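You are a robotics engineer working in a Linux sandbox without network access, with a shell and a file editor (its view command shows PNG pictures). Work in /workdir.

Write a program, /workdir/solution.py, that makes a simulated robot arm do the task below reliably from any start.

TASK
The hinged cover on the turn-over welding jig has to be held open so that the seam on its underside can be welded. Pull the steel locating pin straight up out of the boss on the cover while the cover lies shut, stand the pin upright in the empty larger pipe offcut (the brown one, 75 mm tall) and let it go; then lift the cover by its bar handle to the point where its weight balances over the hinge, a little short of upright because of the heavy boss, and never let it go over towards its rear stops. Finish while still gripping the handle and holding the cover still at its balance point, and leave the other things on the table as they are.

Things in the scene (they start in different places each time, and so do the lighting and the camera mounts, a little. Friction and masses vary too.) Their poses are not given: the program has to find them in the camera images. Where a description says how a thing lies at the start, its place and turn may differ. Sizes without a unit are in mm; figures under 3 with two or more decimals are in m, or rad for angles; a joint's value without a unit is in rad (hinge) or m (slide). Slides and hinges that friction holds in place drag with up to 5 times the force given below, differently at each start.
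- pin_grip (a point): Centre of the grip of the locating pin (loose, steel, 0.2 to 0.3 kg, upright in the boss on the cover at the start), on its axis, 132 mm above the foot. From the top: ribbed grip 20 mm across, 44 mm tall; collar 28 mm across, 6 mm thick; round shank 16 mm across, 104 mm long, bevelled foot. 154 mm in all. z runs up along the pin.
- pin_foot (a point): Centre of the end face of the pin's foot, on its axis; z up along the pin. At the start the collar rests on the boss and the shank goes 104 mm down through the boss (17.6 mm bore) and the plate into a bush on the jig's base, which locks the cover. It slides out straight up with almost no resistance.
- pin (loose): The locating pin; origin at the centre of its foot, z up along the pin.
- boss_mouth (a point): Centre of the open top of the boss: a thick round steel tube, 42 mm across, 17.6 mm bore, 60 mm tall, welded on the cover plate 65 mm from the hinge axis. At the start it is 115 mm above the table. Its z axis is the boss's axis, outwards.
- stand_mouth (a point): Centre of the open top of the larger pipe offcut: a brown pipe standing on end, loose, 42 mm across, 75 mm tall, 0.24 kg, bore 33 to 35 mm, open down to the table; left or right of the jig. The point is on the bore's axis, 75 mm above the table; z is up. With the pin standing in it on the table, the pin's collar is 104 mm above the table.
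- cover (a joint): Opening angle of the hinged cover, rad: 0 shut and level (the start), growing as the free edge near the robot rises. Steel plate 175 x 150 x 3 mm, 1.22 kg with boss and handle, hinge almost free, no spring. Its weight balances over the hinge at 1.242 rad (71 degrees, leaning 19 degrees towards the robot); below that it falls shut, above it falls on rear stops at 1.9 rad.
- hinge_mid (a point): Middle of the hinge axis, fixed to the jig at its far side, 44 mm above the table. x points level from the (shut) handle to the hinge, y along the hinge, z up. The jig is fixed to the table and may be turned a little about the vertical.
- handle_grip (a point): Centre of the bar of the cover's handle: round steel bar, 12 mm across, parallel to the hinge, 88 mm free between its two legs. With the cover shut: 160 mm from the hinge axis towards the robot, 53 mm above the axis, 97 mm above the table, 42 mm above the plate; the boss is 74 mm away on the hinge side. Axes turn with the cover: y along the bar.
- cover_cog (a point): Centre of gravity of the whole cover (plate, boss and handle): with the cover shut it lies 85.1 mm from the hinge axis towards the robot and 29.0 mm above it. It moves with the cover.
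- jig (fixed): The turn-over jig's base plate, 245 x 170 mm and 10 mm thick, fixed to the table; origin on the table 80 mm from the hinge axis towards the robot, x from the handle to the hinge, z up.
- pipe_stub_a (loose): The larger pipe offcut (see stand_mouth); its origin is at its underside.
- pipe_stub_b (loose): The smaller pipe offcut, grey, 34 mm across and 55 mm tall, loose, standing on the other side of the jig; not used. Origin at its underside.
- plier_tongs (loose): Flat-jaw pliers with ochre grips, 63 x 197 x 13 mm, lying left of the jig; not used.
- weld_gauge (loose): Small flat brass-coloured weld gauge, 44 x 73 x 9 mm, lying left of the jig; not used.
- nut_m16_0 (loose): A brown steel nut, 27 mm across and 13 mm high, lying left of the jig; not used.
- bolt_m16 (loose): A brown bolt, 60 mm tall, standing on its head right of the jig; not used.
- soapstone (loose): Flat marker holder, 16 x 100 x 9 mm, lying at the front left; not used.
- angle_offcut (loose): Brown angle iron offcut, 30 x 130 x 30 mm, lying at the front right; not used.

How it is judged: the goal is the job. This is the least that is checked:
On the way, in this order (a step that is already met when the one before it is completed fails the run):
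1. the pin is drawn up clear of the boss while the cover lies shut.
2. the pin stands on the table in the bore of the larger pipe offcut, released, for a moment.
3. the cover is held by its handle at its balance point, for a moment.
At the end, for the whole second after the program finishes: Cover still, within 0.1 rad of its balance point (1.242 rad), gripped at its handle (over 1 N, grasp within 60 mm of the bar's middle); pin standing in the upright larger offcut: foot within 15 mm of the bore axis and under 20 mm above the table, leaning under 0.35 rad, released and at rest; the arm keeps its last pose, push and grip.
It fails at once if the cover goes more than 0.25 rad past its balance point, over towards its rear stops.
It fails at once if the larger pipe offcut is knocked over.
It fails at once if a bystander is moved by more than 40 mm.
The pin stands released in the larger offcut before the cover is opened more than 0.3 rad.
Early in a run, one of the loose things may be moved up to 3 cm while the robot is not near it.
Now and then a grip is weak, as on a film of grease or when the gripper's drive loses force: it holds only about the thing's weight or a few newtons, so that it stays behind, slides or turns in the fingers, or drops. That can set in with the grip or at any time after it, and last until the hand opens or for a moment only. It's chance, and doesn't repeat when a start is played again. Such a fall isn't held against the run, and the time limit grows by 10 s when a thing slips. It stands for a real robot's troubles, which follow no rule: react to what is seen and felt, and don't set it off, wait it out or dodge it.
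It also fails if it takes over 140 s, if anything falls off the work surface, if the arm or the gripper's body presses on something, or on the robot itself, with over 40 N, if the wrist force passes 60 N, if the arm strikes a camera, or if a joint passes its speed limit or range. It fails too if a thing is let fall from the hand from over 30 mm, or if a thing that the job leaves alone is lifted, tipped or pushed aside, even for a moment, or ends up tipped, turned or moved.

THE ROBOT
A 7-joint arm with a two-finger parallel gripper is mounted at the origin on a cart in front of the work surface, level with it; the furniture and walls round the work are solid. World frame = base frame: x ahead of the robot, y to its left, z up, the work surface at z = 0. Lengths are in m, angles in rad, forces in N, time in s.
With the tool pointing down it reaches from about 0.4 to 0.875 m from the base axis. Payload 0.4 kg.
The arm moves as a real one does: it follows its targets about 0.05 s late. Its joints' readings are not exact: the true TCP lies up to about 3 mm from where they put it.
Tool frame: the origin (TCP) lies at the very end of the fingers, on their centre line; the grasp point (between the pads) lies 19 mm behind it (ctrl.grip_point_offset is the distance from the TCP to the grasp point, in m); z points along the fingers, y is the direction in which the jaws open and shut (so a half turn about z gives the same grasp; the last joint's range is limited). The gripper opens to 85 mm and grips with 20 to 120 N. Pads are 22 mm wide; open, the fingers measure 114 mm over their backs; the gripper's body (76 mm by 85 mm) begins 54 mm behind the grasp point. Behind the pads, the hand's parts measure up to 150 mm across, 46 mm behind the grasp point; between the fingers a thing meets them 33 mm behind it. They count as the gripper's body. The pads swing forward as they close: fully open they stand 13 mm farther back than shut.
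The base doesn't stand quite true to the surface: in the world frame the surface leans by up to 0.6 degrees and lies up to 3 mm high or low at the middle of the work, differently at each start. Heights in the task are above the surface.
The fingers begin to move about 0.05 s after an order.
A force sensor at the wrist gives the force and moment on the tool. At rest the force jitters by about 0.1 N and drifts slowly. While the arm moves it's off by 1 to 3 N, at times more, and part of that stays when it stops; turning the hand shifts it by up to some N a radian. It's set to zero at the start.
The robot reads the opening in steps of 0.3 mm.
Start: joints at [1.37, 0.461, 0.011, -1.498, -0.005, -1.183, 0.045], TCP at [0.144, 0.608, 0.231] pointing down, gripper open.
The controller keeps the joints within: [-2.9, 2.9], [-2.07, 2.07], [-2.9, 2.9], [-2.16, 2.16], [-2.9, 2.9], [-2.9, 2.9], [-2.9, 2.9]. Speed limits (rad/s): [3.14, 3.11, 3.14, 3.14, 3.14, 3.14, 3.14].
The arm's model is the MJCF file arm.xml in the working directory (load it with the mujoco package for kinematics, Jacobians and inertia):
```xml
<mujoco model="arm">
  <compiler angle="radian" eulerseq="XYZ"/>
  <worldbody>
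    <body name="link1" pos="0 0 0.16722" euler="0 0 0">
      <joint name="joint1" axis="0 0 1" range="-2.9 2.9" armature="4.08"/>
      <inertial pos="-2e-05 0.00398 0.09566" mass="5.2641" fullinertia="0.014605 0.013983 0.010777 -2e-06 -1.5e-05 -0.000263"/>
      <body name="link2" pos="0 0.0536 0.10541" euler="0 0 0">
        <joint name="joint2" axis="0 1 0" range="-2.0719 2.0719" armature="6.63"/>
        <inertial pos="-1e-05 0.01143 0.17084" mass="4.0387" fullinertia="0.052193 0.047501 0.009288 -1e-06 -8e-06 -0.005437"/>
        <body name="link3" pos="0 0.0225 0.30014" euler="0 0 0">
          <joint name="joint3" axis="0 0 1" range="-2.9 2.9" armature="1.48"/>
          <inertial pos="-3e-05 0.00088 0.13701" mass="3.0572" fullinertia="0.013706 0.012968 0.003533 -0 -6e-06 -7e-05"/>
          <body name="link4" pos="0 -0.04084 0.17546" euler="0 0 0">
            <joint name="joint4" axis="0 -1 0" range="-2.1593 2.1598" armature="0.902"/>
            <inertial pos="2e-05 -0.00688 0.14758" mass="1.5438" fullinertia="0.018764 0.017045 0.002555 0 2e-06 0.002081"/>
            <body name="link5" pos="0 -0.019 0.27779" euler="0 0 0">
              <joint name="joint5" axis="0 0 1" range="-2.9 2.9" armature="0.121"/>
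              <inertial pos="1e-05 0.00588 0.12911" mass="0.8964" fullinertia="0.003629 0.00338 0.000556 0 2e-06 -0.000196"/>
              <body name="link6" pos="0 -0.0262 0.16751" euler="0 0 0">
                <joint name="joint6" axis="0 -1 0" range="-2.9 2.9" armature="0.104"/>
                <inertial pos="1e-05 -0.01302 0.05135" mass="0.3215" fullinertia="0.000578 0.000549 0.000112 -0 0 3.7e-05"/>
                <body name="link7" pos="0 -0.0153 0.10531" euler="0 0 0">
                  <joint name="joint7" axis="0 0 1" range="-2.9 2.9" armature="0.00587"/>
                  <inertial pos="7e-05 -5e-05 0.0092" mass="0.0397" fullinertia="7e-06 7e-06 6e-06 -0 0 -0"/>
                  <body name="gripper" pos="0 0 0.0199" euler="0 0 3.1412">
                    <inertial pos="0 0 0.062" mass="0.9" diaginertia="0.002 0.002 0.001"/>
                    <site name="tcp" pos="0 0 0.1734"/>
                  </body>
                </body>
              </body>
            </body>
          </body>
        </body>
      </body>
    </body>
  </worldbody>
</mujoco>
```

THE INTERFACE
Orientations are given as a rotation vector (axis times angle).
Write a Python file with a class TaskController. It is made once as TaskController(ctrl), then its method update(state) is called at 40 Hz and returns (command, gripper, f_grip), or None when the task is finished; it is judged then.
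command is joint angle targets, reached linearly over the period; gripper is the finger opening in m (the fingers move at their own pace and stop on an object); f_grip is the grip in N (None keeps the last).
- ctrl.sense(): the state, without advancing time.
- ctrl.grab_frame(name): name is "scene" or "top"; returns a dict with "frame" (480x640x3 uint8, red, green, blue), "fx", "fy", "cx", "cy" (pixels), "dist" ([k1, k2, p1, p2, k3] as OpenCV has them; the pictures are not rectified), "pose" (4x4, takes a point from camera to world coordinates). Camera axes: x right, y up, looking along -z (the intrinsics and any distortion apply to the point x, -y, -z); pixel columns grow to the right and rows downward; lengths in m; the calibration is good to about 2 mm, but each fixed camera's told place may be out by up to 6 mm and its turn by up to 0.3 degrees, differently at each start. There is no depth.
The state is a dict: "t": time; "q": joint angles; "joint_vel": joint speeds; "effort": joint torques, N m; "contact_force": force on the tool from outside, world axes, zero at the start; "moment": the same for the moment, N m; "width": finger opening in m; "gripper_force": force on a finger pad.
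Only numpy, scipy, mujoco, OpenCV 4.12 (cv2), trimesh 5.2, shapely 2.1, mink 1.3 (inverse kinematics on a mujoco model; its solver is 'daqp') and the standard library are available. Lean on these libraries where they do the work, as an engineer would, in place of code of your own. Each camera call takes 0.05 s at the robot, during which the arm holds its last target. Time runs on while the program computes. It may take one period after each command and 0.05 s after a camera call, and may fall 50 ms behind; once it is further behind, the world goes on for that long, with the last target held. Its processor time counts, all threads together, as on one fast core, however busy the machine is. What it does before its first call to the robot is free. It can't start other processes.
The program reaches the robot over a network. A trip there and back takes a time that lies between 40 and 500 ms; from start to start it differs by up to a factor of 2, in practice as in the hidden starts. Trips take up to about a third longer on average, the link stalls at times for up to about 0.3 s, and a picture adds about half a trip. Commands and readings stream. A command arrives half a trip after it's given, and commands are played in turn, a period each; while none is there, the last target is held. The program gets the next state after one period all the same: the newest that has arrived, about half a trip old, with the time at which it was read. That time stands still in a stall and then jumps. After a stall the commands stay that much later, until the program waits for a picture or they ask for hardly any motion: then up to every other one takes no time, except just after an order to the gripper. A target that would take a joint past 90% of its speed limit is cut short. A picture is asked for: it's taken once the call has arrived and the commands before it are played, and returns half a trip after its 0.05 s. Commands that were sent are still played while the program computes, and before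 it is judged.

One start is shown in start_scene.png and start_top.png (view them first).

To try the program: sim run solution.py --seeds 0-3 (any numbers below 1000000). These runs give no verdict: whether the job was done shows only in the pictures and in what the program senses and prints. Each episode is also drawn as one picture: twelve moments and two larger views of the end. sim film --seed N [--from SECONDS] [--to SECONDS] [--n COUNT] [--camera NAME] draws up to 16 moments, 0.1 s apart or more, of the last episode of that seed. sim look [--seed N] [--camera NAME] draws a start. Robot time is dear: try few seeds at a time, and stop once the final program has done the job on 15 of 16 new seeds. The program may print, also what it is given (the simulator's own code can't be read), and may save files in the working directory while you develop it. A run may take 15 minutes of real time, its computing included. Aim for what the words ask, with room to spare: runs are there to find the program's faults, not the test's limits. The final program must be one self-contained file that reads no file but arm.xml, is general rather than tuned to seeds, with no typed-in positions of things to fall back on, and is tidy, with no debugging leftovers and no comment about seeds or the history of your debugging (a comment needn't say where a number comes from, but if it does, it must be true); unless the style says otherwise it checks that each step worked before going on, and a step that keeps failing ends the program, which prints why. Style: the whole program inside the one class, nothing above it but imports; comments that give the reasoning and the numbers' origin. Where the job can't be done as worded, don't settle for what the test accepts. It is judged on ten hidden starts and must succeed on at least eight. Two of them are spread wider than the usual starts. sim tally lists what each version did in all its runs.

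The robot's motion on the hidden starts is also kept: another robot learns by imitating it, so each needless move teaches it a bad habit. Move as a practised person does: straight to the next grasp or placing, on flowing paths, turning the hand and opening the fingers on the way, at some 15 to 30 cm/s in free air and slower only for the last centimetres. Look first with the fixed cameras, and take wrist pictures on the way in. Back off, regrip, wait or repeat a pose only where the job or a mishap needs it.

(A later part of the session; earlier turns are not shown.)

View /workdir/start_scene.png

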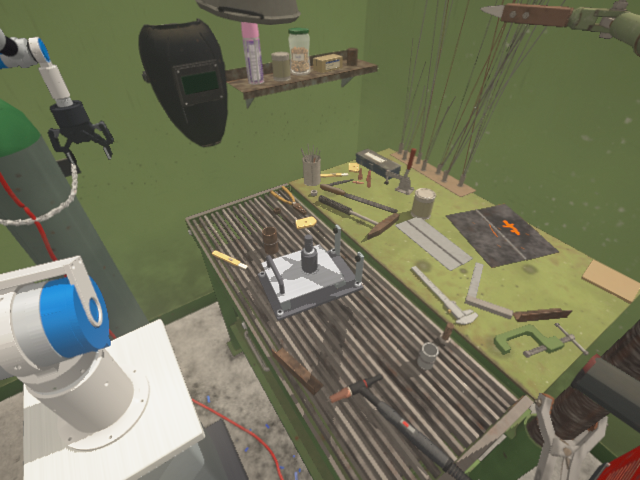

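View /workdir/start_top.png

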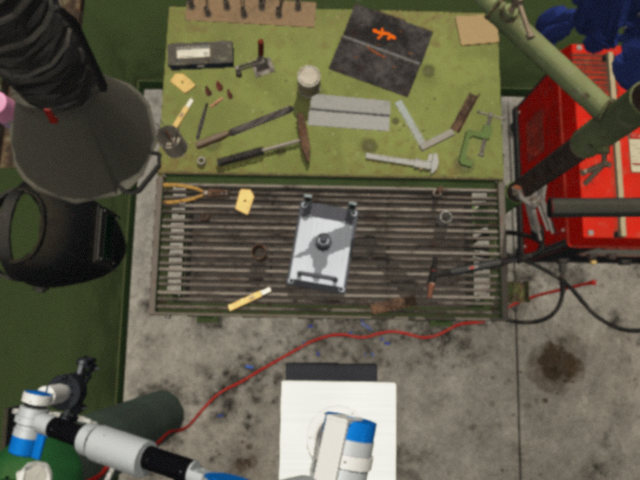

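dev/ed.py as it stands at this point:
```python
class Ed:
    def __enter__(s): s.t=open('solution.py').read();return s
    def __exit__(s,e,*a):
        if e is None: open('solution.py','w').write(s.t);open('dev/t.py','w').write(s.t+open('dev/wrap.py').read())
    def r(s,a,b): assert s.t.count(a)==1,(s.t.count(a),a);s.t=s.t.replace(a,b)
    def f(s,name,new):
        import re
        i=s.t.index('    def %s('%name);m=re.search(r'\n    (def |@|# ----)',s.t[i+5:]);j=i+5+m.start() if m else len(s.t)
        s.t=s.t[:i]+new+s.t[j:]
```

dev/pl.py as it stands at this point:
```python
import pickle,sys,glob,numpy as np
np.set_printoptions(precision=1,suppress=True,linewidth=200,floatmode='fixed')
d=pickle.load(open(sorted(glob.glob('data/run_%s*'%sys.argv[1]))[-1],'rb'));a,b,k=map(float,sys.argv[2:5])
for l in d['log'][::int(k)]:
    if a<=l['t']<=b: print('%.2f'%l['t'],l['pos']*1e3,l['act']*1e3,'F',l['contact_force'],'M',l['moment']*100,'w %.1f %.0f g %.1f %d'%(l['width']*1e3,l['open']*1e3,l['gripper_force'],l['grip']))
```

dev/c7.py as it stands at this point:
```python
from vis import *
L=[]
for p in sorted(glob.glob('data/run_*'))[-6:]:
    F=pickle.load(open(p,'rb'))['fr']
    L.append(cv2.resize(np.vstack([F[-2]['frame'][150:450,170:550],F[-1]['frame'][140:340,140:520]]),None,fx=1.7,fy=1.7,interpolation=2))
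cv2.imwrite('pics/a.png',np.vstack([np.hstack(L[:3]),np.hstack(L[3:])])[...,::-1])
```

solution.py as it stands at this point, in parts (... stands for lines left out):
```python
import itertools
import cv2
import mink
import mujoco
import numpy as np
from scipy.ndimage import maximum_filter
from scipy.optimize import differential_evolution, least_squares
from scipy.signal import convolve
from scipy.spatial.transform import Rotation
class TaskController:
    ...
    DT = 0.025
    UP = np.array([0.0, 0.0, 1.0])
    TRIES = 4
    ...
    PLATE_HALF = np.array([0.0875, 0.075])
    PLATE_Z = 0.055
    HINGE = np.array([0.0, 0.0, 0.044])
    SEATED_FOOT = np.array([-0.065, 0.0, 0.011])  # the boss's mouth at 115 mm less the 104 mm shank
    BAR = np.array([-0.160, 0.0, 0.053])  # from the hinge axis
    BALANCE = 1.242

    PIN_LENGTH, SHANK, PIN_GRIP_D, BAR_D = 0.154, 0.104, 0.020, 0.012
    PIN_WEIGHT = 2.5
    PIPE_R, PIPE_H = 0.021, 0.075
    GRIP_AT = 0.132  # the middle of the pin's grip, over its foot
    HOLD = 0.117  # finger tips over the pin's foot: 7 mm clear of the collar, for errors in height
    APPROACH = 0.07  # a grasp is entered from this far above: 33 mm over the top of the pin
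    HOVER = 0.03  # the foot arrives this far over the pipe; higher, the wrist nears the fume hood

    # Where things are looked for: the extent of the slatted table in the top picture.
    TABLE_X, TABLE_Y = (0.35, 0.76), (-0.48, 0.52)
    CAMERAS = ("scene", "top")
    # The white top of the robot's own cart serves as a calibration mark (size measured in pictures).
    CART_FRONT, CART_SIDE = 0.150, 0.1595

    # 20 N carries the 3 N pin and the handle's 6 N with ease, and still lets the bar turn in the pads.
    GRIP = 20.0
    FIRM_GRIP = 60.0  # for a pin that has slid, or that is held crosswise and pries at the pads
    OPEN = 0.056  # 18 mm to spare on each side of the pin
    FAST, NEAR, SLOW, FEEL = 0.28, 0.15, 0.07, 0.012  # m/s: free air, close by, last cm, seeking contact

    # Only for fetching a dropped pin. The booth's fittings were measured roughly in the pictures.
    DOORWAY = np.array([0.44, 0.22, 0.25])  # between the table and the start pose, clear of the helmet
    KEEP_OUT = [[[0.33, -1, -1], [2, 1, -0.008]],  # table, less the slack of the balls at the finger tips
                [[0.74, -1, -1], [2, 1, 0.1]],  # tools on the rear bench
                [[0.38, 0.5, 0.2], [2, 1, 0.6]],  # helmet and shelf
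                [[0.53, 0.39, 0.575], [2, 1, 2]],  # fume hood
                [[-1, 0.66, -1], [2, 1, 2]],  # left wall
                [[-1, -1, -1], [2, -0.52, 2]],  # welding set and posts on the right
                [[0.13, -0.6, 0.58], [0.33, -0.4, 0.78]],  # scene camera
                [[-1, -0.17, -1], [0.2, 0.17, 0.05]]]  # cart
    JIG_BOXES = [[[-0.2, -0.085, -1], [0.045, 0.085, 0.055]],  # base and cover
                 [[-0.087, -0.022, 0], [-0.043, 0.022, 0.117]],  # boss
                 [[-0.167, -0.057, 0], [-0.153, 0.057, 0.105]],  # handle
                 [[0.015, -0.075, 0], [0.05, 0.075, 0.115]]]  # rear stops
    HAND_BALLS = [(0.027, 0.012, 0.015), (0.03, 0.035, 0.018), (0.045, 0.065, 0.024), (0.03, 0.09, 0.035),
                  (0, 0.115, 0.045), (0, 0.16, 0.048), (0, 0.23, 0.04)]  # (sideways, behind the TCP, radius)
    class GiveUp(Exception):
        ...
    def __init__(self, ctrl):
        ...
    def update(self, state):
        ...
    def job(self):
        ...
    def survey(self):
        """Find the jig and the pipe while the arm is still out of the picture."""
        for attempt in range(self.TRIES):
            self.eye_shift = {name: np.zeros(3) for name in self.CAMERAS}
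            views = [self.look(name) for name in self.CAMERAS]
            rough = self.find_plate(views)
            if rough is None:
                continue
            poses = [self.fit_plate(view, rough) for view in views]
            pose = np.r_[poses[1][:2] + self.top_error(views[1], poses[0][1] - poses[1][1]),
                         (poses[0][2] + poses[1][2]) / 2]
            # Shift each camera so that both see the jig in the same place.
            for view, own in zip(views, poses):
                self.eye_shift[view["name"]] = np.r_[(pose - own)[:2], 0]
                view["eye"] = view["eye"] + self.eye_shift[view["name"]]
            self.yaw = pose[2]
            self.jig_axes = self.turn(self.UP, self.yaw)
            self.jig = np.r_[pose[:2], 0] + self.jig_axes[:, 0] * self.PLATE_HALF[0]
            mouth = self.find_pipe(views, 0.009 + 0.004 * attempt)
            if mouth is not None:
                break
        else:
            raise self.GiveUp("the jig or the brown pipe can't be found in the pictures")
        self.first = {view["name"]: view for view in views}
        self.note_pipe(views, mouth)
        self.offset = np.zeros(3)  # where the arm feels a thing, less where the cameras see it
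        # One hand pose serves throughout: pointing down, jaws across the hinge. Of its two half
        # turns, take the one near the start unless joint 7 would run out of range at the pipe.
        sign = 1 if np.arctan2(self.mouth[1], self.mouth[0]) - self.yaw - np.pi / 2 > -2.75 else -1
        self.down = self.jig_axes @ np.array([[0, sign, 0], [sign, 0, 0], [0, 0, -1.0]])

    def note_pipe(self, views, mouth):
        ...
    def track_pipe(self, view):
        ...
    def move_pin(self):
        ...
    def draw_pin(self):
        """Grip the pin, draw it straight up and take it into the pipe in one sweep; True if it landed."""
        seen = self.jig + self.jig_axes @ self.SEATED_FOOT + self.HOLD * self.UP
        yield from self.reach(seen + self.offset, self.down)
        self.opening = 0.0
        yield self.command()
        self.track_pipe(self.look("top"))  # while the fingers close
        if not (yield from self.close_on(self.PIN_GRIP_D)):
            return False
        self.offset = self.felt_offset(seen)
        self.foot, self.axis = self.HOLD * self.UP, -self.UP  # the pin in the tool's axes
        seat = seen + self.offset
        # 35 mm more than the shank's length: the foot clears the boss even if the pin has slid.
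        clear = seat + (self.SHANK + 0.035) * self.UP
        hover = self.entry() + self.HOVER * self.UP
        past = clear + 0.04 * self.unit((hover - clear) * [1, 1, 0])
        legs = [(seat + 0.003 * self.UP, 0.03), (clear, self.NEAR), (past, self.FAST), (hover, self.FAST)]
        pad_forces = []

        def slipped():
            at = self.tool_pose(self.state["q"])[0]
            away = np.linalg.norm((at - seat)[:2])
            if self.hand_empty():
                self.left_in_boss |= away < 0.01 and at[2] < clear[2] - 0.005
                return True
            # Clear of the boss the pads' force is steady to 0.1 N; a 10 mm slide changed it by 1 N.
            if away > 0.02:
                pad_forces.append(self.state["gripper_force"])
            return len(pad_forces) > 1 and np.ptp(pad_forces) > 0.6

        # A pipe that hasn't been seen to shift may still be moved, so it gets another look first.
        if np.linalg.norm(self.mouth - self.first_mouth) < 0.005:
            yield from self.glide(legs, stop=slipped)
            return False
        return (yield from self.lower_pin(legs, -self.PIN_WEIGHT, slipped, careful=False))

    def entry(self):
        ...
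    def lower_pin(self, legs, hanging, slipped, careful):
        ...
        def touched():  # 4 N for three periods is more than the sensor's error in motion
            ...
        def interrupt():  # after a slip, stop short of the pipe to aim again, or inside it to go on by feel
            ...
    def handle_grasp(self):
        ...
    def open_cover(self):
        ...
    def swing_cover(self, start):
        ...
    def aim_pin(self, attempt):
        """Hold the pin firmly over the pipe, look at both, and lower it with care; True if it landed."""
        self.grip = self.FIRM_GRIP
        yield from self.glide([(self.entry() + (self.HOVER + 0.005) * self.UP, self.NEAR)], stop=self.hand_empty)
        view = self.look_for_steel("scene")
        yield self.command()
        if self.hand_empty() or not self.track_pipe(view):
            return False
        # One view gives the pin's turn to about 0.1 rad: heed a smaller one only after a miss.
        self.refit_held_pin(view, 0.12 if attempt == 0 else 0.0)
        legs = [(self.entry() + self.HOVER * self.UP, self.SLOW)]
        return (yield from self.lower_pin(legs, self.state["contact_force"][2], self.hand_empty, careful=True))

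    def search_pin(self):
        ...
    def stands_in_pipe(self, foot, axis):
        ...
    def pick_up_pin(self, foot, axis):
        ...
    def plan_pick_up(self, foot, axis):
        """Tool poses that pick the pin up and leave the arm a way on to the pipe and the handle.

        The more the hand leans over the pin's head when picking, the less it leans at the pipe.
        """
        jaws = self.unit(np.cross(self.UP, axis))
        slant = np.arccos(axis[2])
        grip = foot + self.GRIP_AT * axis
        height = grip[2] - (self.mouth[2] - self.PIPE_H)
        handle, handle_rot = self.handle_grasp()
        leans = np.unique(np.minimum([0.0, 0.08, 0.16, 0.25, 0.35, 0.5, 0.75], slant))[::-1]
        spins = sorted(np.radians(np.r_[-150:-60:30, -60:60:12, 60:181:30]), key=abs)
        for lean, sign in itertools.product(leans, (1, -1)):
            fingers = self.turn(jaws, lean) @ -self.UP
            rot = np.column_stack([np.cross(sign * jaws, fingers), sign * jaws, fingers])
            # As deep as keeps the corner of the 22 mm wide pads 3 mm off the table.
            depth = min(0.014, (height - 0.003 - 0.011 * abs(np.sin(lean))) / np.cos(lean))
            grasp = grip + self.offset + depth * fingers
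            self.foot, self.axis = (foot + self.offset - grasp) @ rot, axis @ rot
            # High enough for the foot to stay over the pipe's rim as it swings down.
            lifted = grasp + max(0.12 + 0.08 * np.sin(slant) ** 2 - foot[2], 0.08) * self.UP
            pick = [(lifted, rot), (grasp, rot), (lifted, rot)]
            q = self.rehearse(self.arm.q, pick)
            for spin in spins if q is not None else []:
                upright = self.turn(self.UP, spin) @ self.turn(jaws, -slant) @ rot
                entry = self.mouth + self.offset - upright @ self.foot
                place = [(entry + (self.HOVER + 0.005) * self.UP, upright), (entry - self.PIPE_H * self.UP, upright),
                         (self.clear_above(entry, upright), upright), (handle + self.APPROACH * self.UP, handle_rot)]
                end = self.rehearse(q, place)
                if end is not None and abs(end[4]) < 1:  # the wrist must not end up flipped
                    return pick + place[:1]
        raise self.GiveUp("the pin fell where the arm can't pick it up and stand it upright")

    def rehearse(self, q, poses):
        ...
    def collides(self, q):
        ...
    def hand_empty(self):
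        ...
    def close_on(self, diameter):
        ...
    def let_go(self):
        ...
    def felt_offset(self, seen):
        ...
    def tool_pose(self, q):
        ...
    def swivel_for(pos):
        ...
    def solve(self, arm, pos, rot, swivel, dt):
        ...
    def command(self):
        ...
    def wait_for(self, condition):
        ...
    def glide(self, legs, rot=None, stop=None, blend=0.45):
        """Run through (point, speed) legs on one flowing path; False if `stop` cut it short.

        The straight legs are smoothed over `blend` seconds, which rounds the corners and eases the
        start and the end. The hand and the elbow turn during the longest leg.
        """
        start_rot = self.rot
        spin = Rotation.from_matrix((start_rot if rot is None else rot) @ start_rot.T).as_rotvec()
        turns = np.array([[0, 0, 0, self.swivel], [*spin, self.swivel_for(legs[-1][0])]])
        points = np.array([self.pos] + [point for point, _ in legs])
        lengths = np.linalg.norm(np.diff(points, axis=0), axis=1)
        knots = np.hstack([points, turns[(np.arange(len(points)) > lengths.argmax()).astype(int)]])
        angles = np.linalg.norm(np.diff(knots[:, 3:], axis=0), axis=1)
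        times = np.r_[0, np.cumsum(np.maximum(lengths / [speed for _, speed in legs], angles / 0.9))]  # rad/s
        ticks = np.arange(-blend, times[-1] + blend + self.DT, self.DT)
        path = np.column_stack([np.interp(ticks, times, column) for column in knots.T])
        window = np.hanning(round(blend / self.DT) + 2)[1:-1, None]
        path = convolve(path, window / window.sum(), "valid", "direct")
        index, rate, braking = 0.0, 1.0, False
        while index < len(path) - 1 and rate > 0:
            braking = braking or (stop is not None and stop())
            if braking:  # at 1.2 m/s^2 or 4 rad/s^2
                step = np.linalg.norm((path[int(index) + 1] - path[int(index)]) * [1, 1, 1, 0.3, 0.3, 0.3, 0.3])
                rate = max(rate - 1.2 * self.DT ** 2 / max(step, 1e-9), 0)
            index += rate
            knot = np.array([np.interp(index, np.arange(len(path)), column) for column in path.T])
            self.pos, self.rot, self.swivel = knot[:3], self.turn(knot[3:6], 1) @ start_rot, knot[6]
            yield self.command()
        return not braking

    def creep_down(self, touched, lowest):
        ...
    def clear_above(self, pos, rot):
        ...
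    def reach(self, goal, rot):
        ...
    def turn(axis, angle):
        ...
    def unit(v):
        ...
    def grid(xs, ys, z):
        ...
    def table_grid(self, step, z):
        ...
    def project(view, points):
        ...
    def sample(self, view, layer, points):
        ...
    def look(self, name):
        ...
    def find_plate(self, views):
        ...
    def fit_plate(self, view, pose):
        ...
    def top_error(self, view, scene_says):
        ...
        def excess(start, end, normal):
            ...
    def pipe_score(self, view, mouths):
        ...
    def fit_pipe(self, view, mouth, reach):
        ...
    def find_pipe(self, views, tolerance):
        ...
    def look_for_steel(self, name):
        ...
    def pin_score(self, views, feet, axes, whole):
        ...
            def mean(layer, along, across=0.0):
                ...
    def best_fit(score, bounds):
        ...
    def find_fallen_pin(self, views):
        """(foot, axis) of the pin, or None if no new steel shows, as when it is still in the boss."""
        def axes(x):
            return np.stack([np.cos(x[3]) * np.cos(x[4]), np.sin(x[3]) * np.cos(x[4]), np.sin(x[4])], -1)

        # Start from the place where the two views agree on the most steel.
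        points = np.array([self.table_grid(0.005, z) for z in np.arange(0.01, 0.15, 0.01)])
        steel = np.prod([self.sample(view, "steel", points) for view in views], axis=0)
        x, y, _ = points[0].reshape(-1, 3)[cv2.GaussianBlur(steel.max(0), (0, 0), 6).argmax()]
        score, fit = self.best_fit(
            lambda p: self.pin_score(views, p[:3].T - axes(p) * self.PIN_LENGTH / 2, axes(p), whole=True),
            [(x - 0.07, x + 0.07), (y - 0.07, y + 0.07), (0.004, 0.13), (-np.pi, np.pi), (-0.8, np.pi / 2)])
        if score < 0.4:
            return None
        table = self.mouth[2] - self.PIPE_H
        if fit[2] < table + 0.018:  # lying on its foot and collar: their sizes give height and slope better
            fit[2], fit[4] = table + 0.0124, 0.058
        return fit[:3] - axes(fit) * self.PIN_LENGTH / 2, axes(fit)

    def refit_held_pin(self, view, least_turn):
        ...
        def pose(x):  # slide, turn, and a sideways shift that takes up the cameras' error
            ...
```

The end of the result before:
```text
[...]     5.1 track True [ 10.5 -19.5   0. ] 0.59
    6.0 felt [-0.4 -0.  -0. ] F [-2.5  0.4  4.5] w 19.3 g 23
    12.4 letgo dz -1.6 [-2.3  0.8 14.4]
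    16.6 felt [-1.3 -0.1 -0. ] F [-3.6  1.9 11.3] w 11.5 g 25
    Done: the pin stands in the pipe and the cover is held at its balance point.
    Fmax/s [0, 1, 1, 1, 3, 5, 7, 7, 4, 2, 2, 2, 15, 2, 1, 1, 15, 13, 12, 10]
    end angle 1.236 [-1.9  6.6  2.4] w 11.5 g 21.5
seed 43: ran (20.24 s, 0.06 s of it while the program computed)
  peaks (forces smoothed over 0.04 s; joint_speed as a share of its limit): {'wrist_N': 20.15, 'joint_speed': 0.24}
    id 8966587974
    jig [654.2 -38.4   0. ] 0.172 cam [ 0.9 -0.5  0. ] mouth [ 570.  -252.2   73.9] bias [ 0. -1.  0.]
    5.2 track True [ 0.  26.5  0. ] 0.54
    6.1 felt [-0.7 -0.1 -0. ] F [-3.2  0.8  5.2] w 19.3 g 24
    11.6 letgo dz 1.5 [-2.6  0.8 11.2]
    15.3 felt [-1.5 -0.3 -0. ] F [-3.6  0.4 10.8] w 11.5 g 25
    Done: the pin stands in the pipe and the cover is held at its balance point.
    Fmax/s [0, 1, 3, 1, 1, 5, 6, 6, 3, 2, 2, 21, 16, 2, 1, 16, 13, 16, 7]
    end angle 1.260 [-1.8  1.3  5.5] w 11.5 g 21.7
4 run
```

```bash
cd /workdir; cat > dev/e1.py <<'E'
from ed import Ed
with Ed() as e:
    e.r("HOVER = 0.03 ","HOVER = 0.035 ")
    e.t=e.t.replace("(self.HOVER + 0.005)","self.HOVER")
    e.r("were measured roughly in the pictures","are rough estimates from the pictures")
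    e.r('''        ticks = np.arange(-blend''','''        if times[-1] < self.DT / 10:
            return True
        ticks = np.arange(-blend''')
    e.r("    PIN_WEIGHT = 2.5\n","    PIN_WEIGHT = 2.5  # N, the middle of its range\n")
    e.r("One hand pose serves throughout: pointing down, jaws across the hinge. Of its two half","One hand pose serves pin and handle: pointing down, jaws across the hinge. Of its two half")
E
python dev/e1.py; cat > dev/c11.py <<'E'
import sys;sys.path[:0]=['dev','.']
import numpy as np,itertools
from solution import TaskController as T
np.set_printoptions(precision=1,suppress=True,linewidth=200)
for x,y,yaw,m in itertools.product((.565,.69),(-.17,.17),(-.45,.45),((.46,-.44),(.64,-.42),(.45,.44))):
    t=T(None);q=np.array([1.37,.461,.011,-1.498,0,-1.183,.045]);t.arm.update(q);t.pos,t.rot=t.tool_pose(q);t.swivel=0
    t.jig=np.array([x,y,0]);t.jig_axes=t.turn(t.UP,yaw);s=1 if np.arctan2(m[1],m[0])-yaw-np.pi/2>-2.75 else -1;t.down=t.jig_axes@np.array([[0,s,0],[s,0,0],[0,0,-1.]])
    g=t.jig+t.jig_axes@t.SEATED_FOOT+.117*t.UP;E=[];v=0
    for G in(t.reach(g,t.down),t.glide([(g+.14*t.UP,.15),(np.r_[m,.227],.28),(np.r_[m,.117],.1)]),t.reach(*t.handle_grasp())):
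        e=0
        for c in G:p,R=t.tool_pose(c[0]);l=max(np.linalg.norm(p-t.pos),.1*np.linalg.norm(R-t.rot));e=max(e,l);v=max(v,abs(c[0]-q).max()*40);q=c[0]
        E+=[e*1e3,l*1e3]
    if max(E)>.5 or v>1.5:print(x,y,yaw,m,s,np.array(E),round(v,1))
E
python dev/c11.py
cat > dev/drop3.py <<'E'

class TaskController(TaskController):
    _n=0
    def command(s):
        q,o,g=super().command()
        if hasattr(s,'foot') and s._n<14 and (s._n or np.linalg.norm(s.pos-s.entry()-[0,0,.015])<.006):
            s._n+=1;o=.023
        return q,o,g
E
cat dev/t.py dev/drop3.py > dev/td3.py; sim run dev/td3.py --seeds 40-41 | grep -v -e printed -e drawn; cat dev/t.py dev/drop2.py > dev/td2.py; sim run dev/td2.py --seeds 34-34 | grep -v printed
```

```text
seed 40: ran (66.23 s, 2.42 s of it while the program computed)
  peaks (forces smoothed over 0.04 s; joint_speed as a share of its limit): {'wrist_N': 9.87, 'joint_speed': 0.29}
    id 9264778055
    jig [656.3   5.    0. ] -0.222 cam [8.1 6.8 0. ] mouth [ 573.8 -379.7   73.5] bias [ 1. -2.  0.]
    4.9 track True [ 2.5 21.5  0. ] 0.56
    5.7 felt [ 0.2 -0.   0. ] F [-0.5  0.   4. ] w 19.3 g 24
    The pin is not in the fingers; looking for it.
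    fallen (array([ 521.8, -290. ,  -42.9]), array([-40.7, -23.8,  88.2])) mouth [ 576.3 -358.2   73.5]
    The pin is not in the fingers; looking for it.
    fallen (array([ 495.5, -311.7,   13.2]), array([-16.6,  26.9,  94.9])) mouth [ 576.3 -358.2   73.5]
    The pin is not in the fingers; looking for it.
    fallen (array([ 492.6, -310.4,   14.4]), array([-30.4,  36.5,  88. ])) mouth [ 576.3 -358.2   73.5]
    The pin is not in the fingers; looking for it.
    fallen (array([ 559.2, -341.7,    6.4]), array([-87.6,  47.9,   5.8])) mouth [ 576.3 -358.2   73.5]
    Stopped: the pin keeps escaping the fingers
    Fmax/s [0, 1, 2, 3, 1, 4, 10, 5, 3, 1, 1, 1, 1, 1, 1, 0, 2, 2, 0, 1, 5, 1, 2, 0, 1, 2, 1, 1, 1, 1, 0, 2, 1, 1, 3, 1, 1, 1, 1, 0, 1, 1, 1, 1, 1, 1, 0, 3, 1, 1, 1, 2, 1, 1, 0, 1, 1, 1, 1, 2, 2, 0, 2, 3, 1]
    end angle -0.320 [-0.4  1.   0.3] w 55.9 g 0.0
seed 41: ran (28.27 s, 0.62 s of it while the program computed)
  peaks (forces smoothed over 0.04 s; joint_speed as a share of its limit): {'wrist_N': 21.19, 'joint_speed': 0.23}
    id 9264840700
    jig [668.1  45.8   0. ] 0.163 cam [ 5.5 -2.5  0. ] mouth [585.3 396.3  75.7] bias [2.5 0.  0. ]
    7.0 track True [14.5 -4.5  0. ] 0.62
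    8.0 felt [-0.1 -0.  -0. ] F [-0.8 -0.4  3.4] w 19.3 g 24
    The pin is not in the fingers; looking for it.
    fallen (array([601.6, 398.5,   4.3]), array([-5.7, -9. , 99.4])) mouth [597.4 391.8  74.7]
    23.2 felt [-1.  -0.2 -0. ] F [-3.2 -0.6  9.6] w 11.5 g 25
    Done: the pin stands in the pipe and the cover is held at its balance point.
    Fmax/s [0, 0, 0, 0, 4, 1, 2, 3, 3, 7, 3, 3, 1, 1, 2, 1, 0, 0, 1, 1, 0, 2, 1, 11, 14, 21, 7]
    end angle 1.256 [-2.6  4.4  3.4] w 11.5 g 21.1
2 run
seed 34: ran (46.4 s, 1.06 s of it while the program computed)
  peaks (forces smoothed over 0.04 s; joint_speed as a share of its limit): {'wrist_N': 21.27, 'joint_speed': 0.25}
    id 9411136796
    jig [617.2  10.7   0. ] 0.079 cam [1.8 7.1 0. ] mouth [ 560.3 -263.4   75.9] bias [1.5 0.  0. ]
    5.0 track True [-18.    9.5   0. ] 0.52
    6.1 felt [0.7 0.1 0. ] F [1.1 1.5 5. ] w 19.3 g 23
    The pin is not in the fingers; looking for it.
    fallen None mouth [ 542.4 -253.9   75.9]
    17.3 track True [-0.5  0.5  0. ] 0.56
    18.2 felt [1.  0.1 0. ] F [0.3 0.1 3.1] w 19.3 g 23
    21.4 track True [ 0. -1.  0.] 0.75
    21.4 refit [-0. -0. -0.] handz [-0. -0. -1.]
    The pin is not in the fingers; looking for it.
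    fallen (array([ 545.1, -263.9,   15.1]), array([-21.9,   0.9,  97.6])) mouth [ 540.4 -254.3   75.3]
    36.0 felt [1.9 0.1 0. ] F [0.9 0.1 3.2] w 11.2 g 28
    The handle is not in the fingers; gripping it again.
    38.0 letgo dz 73.3 [-0.4 -0.3  0.3]
    41.5 felt [1.5 0.1 0. ] F [-2.9  0.5  7.1] w 11.2 g 26
    Done: the pin stands in the pipe and the cover is held at its balance point.
    Fmax/s [0, 1, 2, 2, 3, 5, 9, 8, 3, 4, 1, 0, 0, 1, 3, 1, 2, 1, 4, 10, 3, 2, 2, 2, 13, 1, 2, 1, 1, 0, 1, 3, 1, 4, 2, 13, 14, 16, 1, 3, 3, 8, 14, 22, 7]
    end angle 1.241 [-2.4  5.1 -0.4] w 11.2 g 21.2
seed 34 drawn, picture: /workdir/pics/film_56_34.png
1 run
```

```bash
cd /workdir; cat > dev/c12.py <<'E'
import sys,glob,pickle,cv2,time;sys.path[:0]=['dev','.']
import numpy as np
exec(open('solution.py').read().replace("        if score < 0.","        self.sc=score\n        if score < 0."));T=TaskController
np.set_printoptions(precision=3,suppress=True,linewidth=200)
class C:
    def grab_frame(s,n): return s.f[n]
L=[]
for p in sorted(glob.glob('data/run_*'))[1:]:
    d=pickle.load(open(p,'rb'));F=d['fr'];H=[f for f in F if f['t']>5 and f['pos'][1]>.55]
    if not H: continue
    c=C();t=T(c);c.f={f['name']:f for f in F if f['t']<1};t.survey();t.mouth=d['mouth']
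    for i in range(0,min(len(H),4),2):
      c.f={g['name']:g for g in H[i:i+2]};V=[t.look_for_steel(n) for n in t.CAMERAS];r=t.find_fallen_pin(V);print(p,round(t.sc,2),r,r and t.stands_in_pipe(*r))
      if p[9:-4] in('9264778055','9264840700','9411136796') and (i or len(H)==2):
        R=[]
        for v in V:
            u=np.round(t.project(v,t.mouth)).astype(int)-60
            for im in(v['frame'],np.dstack([(v['steel']*255).astype(np.uint8)]*3)):R.append(cv2.resize(im[u[1]:u[1]+120,u[0]:u[0]+120],(400,400),interpolation=2))
        L.append(np.hstack(R))
cv2.imwrite('pics/a.png',np.vstack(L)[...,::-1])
E
python dev/c12.py; python dev/pl.py 9411136796 6.5 8.3 3
```

View /workdir/pics/a.png

```text
data/run_6970971048.pkl 0.2 None None
data/run_7530089415.pkl 0.96 (array([0.511, 0.226, 0.007]), array([-0.069,  0.649,  0.758])) False
data/run_7530089429.pkl 1.04 (array([0.467, 0.238, 0.002]), array([-0.07 ,  0.672,  0.738])) False
data/run_7530092965.pkl 0.98 (array([ 0.586, -0.19 ,  0.008]), array([ 0.303, -0.951,  0.058])) False
data/run_7575498848.pkl 1.0 (array([ 0.593, -0.134,  0.009]), array([ 0.377, -0.925,  0.058])) False
data/run_7580533699.pkl 0.84 (array([0.595, 0.333, 0.008]), array([-0.126,  0.99 ,  0.058])) False
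data/run_7792784379.pkl 1.0 (array([ 0.579, -0.167,  0.007]), array([ 0.348, -0.936,  0.058])) False
data/run_7792889687.pkl 1.0 (array([ 0.58 , -0.136,  0.009]), array([ 0.256, -0.965,  0.058])) False
data/run_7792974399.pkl 0.93 (array([0.524, 0.15 , 0.02 ]), array([-0.314,  0.949, -0.023])) False
data/run_7793043947.pkl 0.94 (array([0.566, 0.099, 0.017]), array([-0.125,  0.991,  0.039])) False
data/run_8807534776.pkl 1.03 (array([ 0.609, -0.223,  0.007]), array([ 0.567, -0.822,  0.058])) False
data/run_8807535079.pkl 1.05 (array([0.429, 0.199, 0.008]), array([-0.559,  0.827,  0.058])) False
data/run_8807539235.pkl 0.98 (array([ 0.598, -0.218,  0.007]), array([ 0.135, -0.638,  0.758])) False
data/run_8807539951.pkl 0.95 (array([0.458, 0.582, 0.009]), array([ 0.167, -0.984,  0.058])) False
data/run_9264778055.pkl 0.52 (array([ 0.522, -0.29 , -0.043]), array([-0.407, -0.238,  0.882])) False
data/run_9264778055.pkl 0.54 (array([ 0.495, -0.312,  0.013]), array([-0.166,  0.269,  0.949])) False
data/run_9264840700.pkl 0.58 (array([0.602, 0.399, 0.004]), array([-0.057, -0.09 ,  0.994])) True
data/run_9411136796.pkl 0.22 None None
data/run_9411136796.pkl 0.61 (array([ 0.545, -0.264,  0.015]), array([-0.219,  0.009,  0.976])) True
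6.57 [553.2   5.7 155.0] [553.0   5.8 128.0] F [ 2.5  0.3 -0.2] M [  6.9 -51.9   0.6] w 19.6 0 g 12.2 20
6.64 [553.2   5.7 166.2] [553.0   5.8 128.0] F [2.9 0.3 0.2] M [  8.5 -58.4   0.2] w 19.6 0 g 12.2 20
6.68 [553.2   5.7 177.4] [553.0   5.7 128.0] F [3.3 0.3 0.1] M [  7.8 -64.5   0.7] w 19.6 0 g 12.2 20
6.78 [553.2   5.7 188.7] [552.8   5.7 128.0] F [4.9 0.5 0.4] M [   9.3 -100.0    1.4] w 19.6 0 g 12.2 20
6.86 [553.2   5.7 199.9] [552.5   5.8 128.2] F [ 7.7  0.5 -1.1] M [  13.6 -159.3    2.0] w 19.6 0 g 12.4 20
6.90 [553.2   5.7 211.2] [552.3   5.7 129.0] F [ 8.7  1.1 -2.1] M [  14.1 -180.8    1.5] w 19.6 0 g 12.2 20
7.02 [553.2   5.7 222.4] [552.2   5.4 138.4] F [ 8.8  0.6 -1.5] M [  12.1 -171.3   -0.6] w 19.6 0 g 9.3 20
7.08 [553.2   5.7 233.7] [552.1   5.4 147.5] F [ 8.3  0.3 -0.7] M [  10.2 -152.2    1.1] w 19.6 0 g 5.9 20
7.11 [553.2   5.4 244.8] [552.1   5.4 151.3] F [ 7.8  0.2 -1.3] M [  10.3 -149.1    0.8] w 19.6 0 g 6.0 20
7.18 [553.1   2.9 254.7] [552.0   5.4 162.9] F [ 7.2  0.7 -1.2] M [   9.5 -137.0    0.8] w 18.4 0 g 11.2 20
7.26 [552.8  -4.6 261.8] [548.5   5.2 173.4] F [-0.3  0.7 -0.8] M [ 1.2  1.1 -0.4] w 6.6 0 g 0.0 20
7.38 [552.4 -13.0 264.4] [547.9   5.1 191.4] F [-0.5  0.5  0.3] M [-0.0 -1.2  0.1] w 0.0 0 g 0.0 20
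7.46 [552.3 -16.0 264.8] [548.1   5.1 202.6] F [ 0.0  0.2 -0.3] M [-1.0 -1.7 -0.4] w 0.0 0 g 0.0 20
7.54 [552.3 -16.0 264.8] [548.3   5.1 215.1] F [-0.4  0.1  0.4] M [-0.3 -1.8 -0.9] w 0.0 56 g 0.0 20
7.62 [551.9 -15.1 264.8] [548.4   5.1 226.3] F [ 0.3 -0.0  0.3] M [-0.1 -1.5 -0.5] w 0.0 56 g 0.0 20
7.68 [550.0 -11.1 264.5] [548.6   5.0 236.2] F [ 0.5  0.0 -0.2] M [ 1.7 -0.4 -0.3] w 0.0 56 g 0.0 20
7.76 [545.5  -1.6 263.9] [549.1   3.4 246.9] F [-0.4  0.6 -0.0] M [ 5.9 -0.4  0.1] w 0.0 56 g 0.0 20
7.83 [538.4  13.3 263.0] [550.3  -2.6 256.4] F [0.3 0.9 0.9] M [ 5.6 -1.6 -1.1] w 0.0 56 g 0.0 20
7.92 [529.8  31.4 261.9] [551.1 -13.0 262.2] F [ 0.3 -0.3  0.7] M [-5.1 -0.1 -0.8] w 0.0 56 g 0.0 20
7.97 [520.8  50.3 260.7] [551.1 -17.8 263.2] F [ 0.4 -0.8  0.4] M [-9.4  0.6 -0.1] w 0.0 56 g 0.0 20
8.04 [511.8  69.2 259.5] [551.0 -18.6 263.2] F [ 0.2  0.5 -0.2] M [ 3.2 -0.5 -0.4] w 4.8 56 g 0.0 20
8.13 [502.8  88.1 258.3] [551.0 -18.4 263.5] F [ 0.2 -0.9 -0.2] M [-8.1  1.0  0.1] w 18.4 56 g 0.0 20
8.19 [493.8 107.1 257.1] [550.9 -16.0 264.5] F [-0.0 -1.1  0.5] M [-8.1 -3.1  0.3] w 27.2 56 g 0.0 20
8.27 [484.7 126.0 255.9] [547.9  -7.4 264.5] F [ 0.3 -2.0 -0.1] M [-8.6 -5.3 -1.1] w 38.4 56 g 0.0 20
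```

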